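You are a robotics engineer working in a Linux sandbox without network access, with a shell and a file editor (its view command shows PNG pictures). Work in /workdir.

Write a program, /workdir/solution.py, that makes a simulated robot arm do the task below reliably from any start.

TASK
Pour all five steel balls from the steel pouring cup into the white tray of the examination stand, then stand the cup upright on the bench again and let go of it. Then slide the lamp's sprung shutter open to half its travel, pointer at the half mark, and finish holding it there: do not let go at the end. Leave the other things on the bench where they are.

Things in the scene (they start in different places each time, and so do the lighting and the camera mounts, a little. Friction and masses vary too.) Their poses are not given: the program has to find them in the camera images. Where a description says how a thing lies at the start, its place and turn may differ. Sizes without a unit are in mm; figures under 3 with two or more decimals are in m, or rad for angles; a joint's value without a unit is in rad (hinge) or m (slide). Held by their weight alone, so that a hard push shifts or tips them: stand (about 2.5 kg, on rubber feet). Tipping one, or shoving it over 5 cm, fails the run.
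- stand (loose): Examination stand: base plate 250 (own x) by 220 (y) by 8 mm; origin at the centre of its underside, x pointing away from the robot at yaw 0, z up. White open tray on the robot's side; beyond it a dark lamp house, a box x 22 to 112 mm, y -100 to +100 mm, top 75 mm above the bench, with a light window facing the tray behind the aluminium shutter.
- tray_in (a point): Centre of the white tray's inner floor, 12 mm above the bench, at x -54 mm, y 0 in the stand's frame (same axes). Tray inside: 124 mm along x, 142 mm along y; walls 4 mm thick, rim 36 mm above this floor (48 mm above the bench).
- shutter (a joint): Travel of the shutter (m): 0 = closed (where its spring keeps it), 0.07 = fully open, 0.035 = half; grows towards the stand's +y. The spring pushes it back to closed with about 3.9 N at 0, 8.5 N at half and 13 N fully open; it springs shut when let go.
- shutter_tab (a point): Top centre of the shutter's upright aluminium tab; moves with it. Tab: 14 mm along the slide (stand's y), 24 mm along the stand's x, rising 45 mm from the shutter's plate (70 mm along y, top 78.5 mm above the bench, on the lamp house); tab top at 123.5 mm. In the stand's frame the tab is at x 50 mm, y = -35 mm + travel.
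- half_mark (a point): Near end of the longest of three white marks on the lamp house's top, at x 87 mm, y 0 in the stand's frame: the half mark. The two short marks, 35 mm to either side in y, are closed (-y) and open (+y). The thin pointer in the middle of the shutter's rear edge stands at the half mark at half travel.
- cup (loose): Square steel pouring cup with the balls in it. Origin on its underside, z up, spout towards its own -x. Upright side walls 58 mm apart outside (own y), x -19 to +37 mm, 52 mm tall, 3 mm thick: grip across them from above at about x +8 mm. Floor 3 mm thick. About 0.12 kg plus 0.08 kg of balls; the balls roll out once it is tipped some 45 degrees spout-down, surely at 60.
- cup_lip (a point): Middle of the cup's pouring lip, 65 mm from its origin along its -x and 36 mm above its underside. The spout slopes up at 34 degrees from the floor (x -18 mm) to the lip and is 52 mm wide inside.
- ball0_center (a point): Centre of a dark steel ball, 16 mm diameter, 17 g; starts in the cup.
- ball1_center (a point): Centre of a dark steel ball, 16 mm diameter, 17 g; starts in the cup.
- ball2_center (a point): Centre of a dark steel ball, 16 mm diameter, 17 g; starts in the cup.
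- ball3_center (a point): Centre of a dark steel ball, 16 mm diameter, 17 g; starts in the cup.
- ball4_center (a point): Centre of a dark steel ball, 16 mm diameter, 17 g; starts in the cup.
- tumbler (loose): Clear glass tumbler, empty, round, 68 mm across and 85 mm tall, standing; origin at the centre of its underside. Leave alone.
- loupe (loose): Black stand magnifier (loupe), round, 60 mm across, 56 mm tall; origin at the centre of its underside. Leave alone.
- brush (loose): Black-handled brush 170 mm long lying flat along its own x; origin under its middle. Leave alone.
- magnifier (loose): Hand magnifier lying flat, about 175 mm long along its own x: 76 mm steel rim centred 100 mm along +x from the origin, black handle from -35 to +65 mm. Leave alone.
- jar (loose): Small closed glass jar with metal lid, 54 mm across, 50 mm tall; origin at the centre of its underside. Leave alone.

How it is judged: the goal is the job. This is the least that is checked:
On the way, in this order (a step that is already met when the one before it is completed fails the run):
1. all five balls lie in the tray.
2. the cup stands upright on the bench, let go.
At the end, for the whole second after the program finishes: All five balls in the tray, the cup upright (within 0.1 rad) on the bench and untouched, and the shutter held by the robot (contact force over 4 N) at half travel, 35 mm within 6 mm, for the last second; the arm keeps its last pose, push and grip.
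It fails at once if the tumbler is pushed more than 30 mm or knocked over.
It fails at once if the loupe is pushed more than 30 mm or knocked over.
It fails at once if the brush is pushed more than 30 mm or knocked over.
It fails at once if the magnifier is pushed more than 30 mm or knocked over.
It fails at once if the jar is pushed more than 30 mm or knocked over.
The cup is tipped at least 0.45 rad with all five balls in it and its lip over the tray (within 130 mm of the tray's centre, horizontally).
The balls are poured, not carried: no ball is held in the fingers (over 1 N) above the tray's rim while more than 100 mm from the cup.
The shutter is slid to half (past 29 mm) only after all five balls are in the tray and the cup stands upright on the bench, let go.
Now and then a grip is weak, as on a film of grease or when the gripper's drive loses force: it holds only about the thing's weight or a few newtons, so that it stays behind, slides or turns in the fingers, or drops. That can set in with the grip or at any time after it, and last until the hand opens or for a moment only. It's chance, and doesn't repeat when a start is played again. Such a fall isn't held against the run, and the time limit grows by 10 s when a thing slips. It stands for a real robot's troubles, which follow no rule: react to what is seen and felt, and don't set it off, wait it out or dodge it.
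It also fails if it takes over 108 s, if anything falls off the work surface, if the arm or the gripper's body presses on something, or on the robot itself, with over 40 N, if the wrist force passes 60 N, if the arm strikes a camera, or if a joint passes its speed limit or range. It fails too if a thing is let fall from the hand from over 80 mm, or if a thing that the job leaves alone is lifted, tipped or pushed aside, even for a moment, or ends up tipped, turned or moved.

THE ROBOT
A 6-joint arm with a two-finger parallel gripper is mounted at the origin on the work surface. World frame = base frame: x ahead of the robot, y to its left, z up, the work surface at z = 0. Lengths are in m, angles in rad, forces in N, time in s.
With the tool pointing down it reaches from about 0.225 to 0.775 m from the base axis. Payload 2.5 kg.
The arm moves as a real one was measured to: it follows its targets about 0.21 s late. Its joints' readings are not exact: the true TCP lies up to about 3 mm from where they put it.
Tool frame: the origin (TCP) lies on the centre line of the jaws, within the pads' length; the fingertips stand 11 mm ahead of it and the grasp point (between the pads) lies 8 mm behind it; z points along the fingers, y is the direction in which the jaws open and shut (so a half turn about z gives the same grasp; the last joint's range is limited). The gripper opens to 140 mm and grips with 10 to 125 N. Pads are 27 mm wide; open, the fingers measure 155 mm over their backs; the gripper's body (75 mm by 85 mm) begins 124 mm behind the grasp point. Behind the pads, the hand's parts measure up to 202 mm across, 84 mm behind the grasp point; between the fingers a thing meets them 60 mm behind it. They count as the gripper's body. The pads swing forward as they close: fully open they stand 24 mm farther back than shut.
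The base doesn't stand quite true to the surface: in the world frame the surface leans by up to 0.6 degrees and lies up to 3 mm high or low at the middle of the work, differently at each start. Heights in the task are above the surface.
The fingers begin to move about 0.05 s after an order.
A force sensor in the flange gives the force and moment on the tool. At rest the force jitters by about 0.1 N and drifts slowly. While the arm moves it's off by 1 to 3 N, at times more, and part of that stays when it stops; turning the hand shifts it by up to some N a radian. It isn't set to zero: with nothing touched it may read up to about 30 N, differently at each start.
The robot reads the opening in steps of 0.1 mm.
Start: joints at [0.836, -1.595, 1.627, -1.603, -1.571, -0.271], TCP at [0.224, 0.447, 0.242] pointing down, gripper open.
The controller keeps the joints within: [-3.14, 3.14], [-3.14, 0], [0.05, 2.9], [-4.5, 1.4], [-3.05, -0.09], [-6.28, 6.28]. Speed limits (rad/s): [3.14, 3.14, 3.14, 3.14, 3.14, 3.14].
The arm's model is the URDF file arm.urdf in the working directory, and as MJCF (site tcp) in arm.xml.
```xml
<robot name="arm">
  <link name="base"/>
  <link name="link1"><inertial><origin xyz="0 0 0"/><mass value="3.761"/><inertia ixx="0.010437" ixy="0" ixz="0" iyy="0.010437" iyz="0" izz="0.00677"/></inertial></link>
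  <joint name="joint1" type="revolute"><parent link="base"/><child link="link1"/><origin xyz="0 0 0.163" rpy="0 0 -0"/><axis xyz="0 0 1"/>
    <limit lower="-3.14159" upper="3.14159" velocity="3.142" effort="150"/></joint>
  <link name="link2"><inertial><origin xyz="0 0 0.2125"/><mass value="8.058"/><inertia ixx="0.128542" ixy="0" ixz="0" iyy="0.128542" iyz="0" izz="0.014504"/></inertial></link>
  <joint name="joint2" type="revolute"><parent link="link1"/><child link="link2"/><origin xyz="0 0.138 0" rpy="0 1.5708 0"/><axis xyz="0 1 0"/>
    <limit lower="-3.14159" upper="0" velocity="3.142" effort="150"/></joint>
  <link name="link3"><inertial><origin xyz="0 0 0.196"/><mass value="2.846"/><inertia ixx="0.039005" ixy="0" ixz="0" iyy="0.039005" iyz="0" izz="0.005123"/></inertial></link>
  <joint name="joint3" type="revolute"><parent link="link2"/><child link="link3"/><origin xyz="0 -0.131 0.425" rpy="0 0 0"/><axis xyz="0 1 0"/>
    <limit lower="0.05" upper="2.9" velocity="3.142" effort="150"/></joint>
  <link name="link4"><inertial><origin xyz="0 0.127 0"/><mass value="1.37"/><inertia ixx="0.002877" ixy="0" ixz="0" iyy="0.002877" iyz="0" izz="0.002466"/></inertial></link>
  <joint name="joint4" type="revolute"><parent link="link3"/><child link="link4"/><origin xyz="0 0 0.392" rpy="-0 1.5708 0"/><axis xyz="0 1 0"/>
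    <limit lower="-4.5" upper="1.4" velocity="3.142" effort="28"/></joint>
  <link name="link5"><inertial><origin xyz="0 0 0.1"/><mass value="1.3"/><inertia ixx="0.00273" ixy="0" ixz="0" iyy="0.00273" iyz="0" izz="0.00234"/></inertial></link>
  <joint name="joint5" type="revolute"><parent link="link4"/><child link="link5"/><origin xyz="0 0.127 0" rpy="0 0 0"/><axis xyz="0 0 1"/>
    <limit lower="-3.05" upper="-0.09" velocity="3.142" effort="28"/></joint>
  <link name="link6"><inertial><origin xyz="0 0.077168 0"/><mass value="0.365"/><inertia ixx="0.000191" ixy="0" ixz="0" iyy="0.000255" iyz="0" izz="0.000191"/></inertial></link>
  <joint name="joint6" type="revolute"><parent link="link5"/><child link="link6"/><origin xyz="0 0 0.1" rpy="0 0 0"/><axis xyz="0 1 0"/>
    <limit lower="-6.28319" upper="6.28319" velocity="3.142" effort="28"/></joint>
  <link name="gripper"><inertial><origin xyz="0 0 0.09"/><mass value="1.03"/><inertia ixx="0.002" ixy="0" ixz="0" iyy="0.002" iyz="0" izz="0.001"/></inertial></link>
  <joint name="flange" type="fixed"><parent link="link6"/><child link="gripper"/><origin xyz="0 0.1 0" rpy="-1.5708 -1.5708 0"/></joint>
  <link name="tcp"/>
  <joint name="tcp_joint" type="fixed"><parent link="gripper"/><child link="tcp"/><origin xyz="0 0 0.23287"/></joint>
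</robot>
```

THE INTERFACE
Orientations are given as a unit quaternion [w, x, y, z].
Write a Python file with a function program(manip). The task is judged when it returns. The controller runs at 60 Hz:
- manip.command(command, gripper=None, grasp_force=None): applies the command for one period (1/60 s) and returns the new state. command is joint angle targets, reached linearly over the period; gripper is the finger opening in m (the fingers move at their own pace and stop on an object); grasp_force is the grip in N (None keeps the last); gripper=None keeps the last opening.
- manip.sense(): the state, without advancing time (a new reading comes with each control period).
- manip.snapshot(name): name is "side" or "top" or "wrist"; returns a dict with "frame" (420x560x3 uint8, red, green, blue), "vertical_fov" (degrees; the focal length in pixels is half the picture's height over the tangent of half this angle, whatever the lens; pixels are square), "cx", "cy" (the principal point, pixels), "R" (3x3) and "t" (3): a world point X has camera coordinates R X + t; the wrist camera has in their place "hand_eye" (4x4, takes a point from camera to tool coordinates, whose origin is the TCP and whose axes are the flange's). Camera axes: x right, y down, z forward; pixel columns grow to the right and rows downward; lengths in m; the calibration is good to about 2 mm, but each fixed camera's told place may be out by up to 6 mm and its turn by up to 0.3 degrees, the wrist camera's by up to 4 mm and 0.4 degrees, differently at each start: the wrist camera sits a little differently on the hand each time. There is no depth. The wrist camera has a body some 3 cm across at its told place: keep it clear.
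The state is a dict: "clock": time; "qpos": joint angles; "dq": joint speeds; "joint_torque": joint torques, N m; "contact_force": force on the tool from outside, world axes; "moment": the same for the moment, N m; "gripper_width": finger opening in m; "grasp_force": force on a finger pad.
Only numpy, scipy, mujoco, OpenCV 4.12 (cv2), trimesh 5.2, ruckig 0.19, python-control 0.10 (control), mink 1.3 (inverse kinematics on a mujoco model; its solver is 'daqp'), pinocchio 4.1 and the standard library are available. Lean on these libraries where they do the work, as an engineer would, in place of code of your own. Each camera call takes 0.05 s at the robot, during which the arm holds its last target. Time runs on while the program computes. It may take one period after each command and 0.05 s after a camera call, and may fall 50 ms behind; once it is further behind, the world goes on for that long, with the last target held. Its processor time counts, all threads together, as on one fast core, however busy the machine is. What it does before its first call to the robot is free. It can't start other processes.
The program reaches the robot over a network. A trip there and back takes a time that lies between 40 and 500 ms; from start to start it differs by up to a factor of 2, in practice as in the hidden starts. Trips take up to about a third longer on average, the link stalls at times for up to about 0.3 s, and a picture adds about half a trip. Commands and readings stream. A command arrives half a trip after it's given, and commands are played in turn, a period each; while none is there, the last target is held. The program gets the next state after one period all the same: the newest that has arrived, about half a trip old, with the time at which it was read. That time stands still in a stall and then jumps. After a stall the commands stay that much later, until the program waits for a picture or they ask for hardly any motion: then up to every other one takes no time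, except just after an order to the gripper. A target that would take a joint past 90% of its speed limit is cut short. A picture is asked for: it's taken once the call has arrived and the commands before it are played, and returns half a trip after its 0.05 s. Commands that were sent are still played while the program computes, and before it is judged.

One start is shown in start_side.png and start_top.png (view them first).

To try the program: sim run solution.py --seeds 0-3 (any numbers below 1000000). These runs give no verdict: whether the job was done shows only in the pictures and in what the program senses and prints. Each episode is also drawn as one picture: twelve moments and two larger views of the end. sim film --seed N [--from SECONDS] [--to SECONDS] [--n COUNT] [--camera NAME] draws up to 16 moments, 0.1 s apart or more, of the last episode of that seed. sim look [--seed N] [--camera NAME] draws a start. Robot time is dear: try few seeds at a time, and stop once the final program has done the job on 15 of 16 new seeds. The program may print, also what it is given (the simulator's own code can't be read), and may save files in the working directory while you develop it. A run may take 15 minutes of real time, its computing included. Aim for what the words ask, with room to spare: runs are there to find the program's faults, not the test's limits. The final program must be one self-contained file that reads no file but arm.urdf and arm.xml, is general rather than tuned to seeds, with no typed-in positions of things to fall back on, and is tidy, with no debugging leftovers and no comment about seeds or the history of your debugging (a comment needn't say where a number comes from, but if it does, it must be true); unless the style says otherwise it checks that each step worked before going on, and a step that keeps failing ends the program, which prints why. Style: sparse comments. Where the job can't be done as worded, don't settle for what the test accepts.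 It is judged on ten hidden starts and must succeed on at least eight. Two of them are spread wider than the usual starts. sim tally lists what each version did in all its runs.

View /workdir/start_side.png

View /workdir/start_top.png

```bash
cd /workdir; ls -la; cat arm.xml; sim --help; nproc; python --version
```

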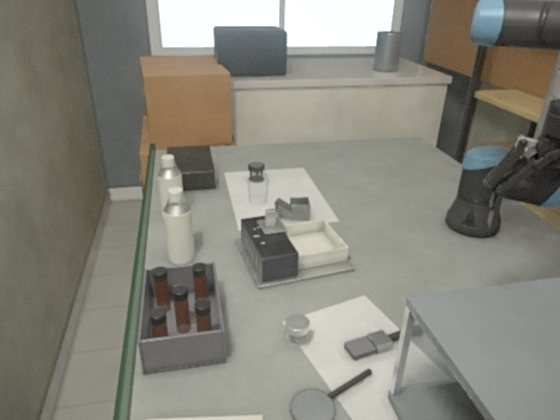

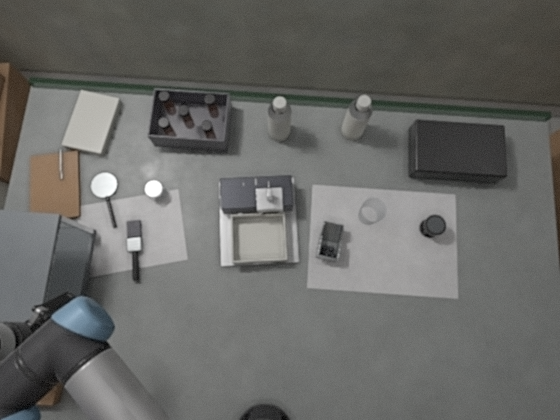

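```text
total 600
drwxr-xr-x  3 agent agent   4096 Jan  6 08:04 .
drwxr-xr-x 23 root  root    4096 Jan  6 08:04 ..
-rw-r--r--  1 agent agent   2854 Jan  1  1970 arm.urdf
-rw-r--r--  1 agent agent   1910 Jan  1  1970 arm.xml
drwxr-xr-x  2 agent agent   4096 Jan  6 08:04 pics
-rw-r--r--  1 agent agent 286289 Jan  1  1970 start_side.png
-rw-r--r--  1 agent agent 304672 Jan  1  1970 start_top.png
<mujoco model="arm">
  <compiler angle="radian" eulerseq="XYZ"/>
  <worldbody>
    <body name="link1" pos="0 0 0.163" euler="0 0 -0">
      <joint name="joint1" axis="0 0 1" range="-3.14159 3.14159" armature="2.92"/>
      <inertial pos="0 0 0" mass="3.761" fullinertia="0.010437 0.010437 0.00677 0 0 0"/>
      <body name="link2" pos="0 0.138 0" euler="0 1.5708 0">
        <joint name="joint2" axis="0 1 0" range="-3.14159 0" armature="2.93"/>
        <inertial pos="0 0 0.2125" mass="8.058" fullinertia="0.128542 0.128542 0.014504 0 0 0"/>
        <body name="link3" pos="0 -0.131 0.425" euler="0 0 0">
          <joint name="joint3" axis="0 1 0" range="0.05 2.9" armature="2.59"/>
          <inertial pos="0 0 0.196" mass="2.846" fullinertia="0.039005 0.039005 0.005123 0 0 0"/>
          <body name="link4" pos="0 0 0.392" euler="-0 1.5708 0">
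            <joint name="joint4" axis="0 1 0" range="-4.5 1.4" armature="0.304"/>
            <inertial pos="0 0.127 0" mass="1.37" fullinertia="0.002877 0.002877 0.002466 0 0 0"/>
            <body name="link5" pos="0 0.127 0" euler="0 0 0">
              <joint name="joint5" axis="0 0 1" range="-3.05 -0.09" armature="0.299"/>
              <inertial pos="0 0 0.1" mass="1.3" fullinertia="0.00273 0.00273 0.00234 0 0 0"/>
              <body name="link6" pos="0 0 0.1" euler="0 0 0">
                <joint name="joint6" axis="0 1 0" range="-6.28319 6.28319" armature="0.292"/>
                <inertial pos="0 0.077168 0" mass="0.365" fullinertia="0.000191 0.000255 0.000191 0 0 0"/>
                <body name="gripper" pos="0 0.1 0" euler="-1.5708 -1.5708 0">
                  <inertial pos="0 0 0.090" mass="1.03" diaginertia="0.002 0.002 0.001"/>
                  <site name="tcp" pos="0 0 0.23287"/>
                </body>
              </body>
            </body>
          </body>
        </body>
      </body>
    </body>
  </worldbody>
</mujoco>usage: sim [-h] {run,look,film,tally} ...

positional arguments:
  {run,look,film,tally}

options:
  -h, --help            show this help message and exit
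4
Python 3.13.15
```

```bash
cd /workdir; sim run --help; sim look --help; sim film --help; for s in 0 1 2 3 4 5; do sim look --seed $s --camera top; done; ls pics
```

```text
usage: sim run [-h] [--seeds SEEDS] [--film] program

positional arguments:
  program

options:
  -h, --help     show this help message and exit
  --seeds SEEDS
  --film
usage: sim look [-h] [--seed SEED] [--camera CAMERA]

options:
  -h, --help       show this help message and exit
  --seed SEED
  --camera CAMERA
usage: sim film [-h] [--seed SEED] [--from START] [--to STOP] [--n N]
                [--camera CAMERA]

options:
  -h, --help       show this help message and exit
  --seed SEED
  --from START
  --to STOP
  --n N
  --camera CAMERA
picture: /workdir/pics/look_1.png
picture: /workdir/pics/look_2.png
picture: /workdir/pics/look_3.png
picture: /workdir/pics/look_4.png
picture: /workdir/pics/look_5.png
picture: /workdir/pics/look_6.png
look_1.png
look_2.png
look_3.png
look_4.png
look_5.png
look_6.png
```

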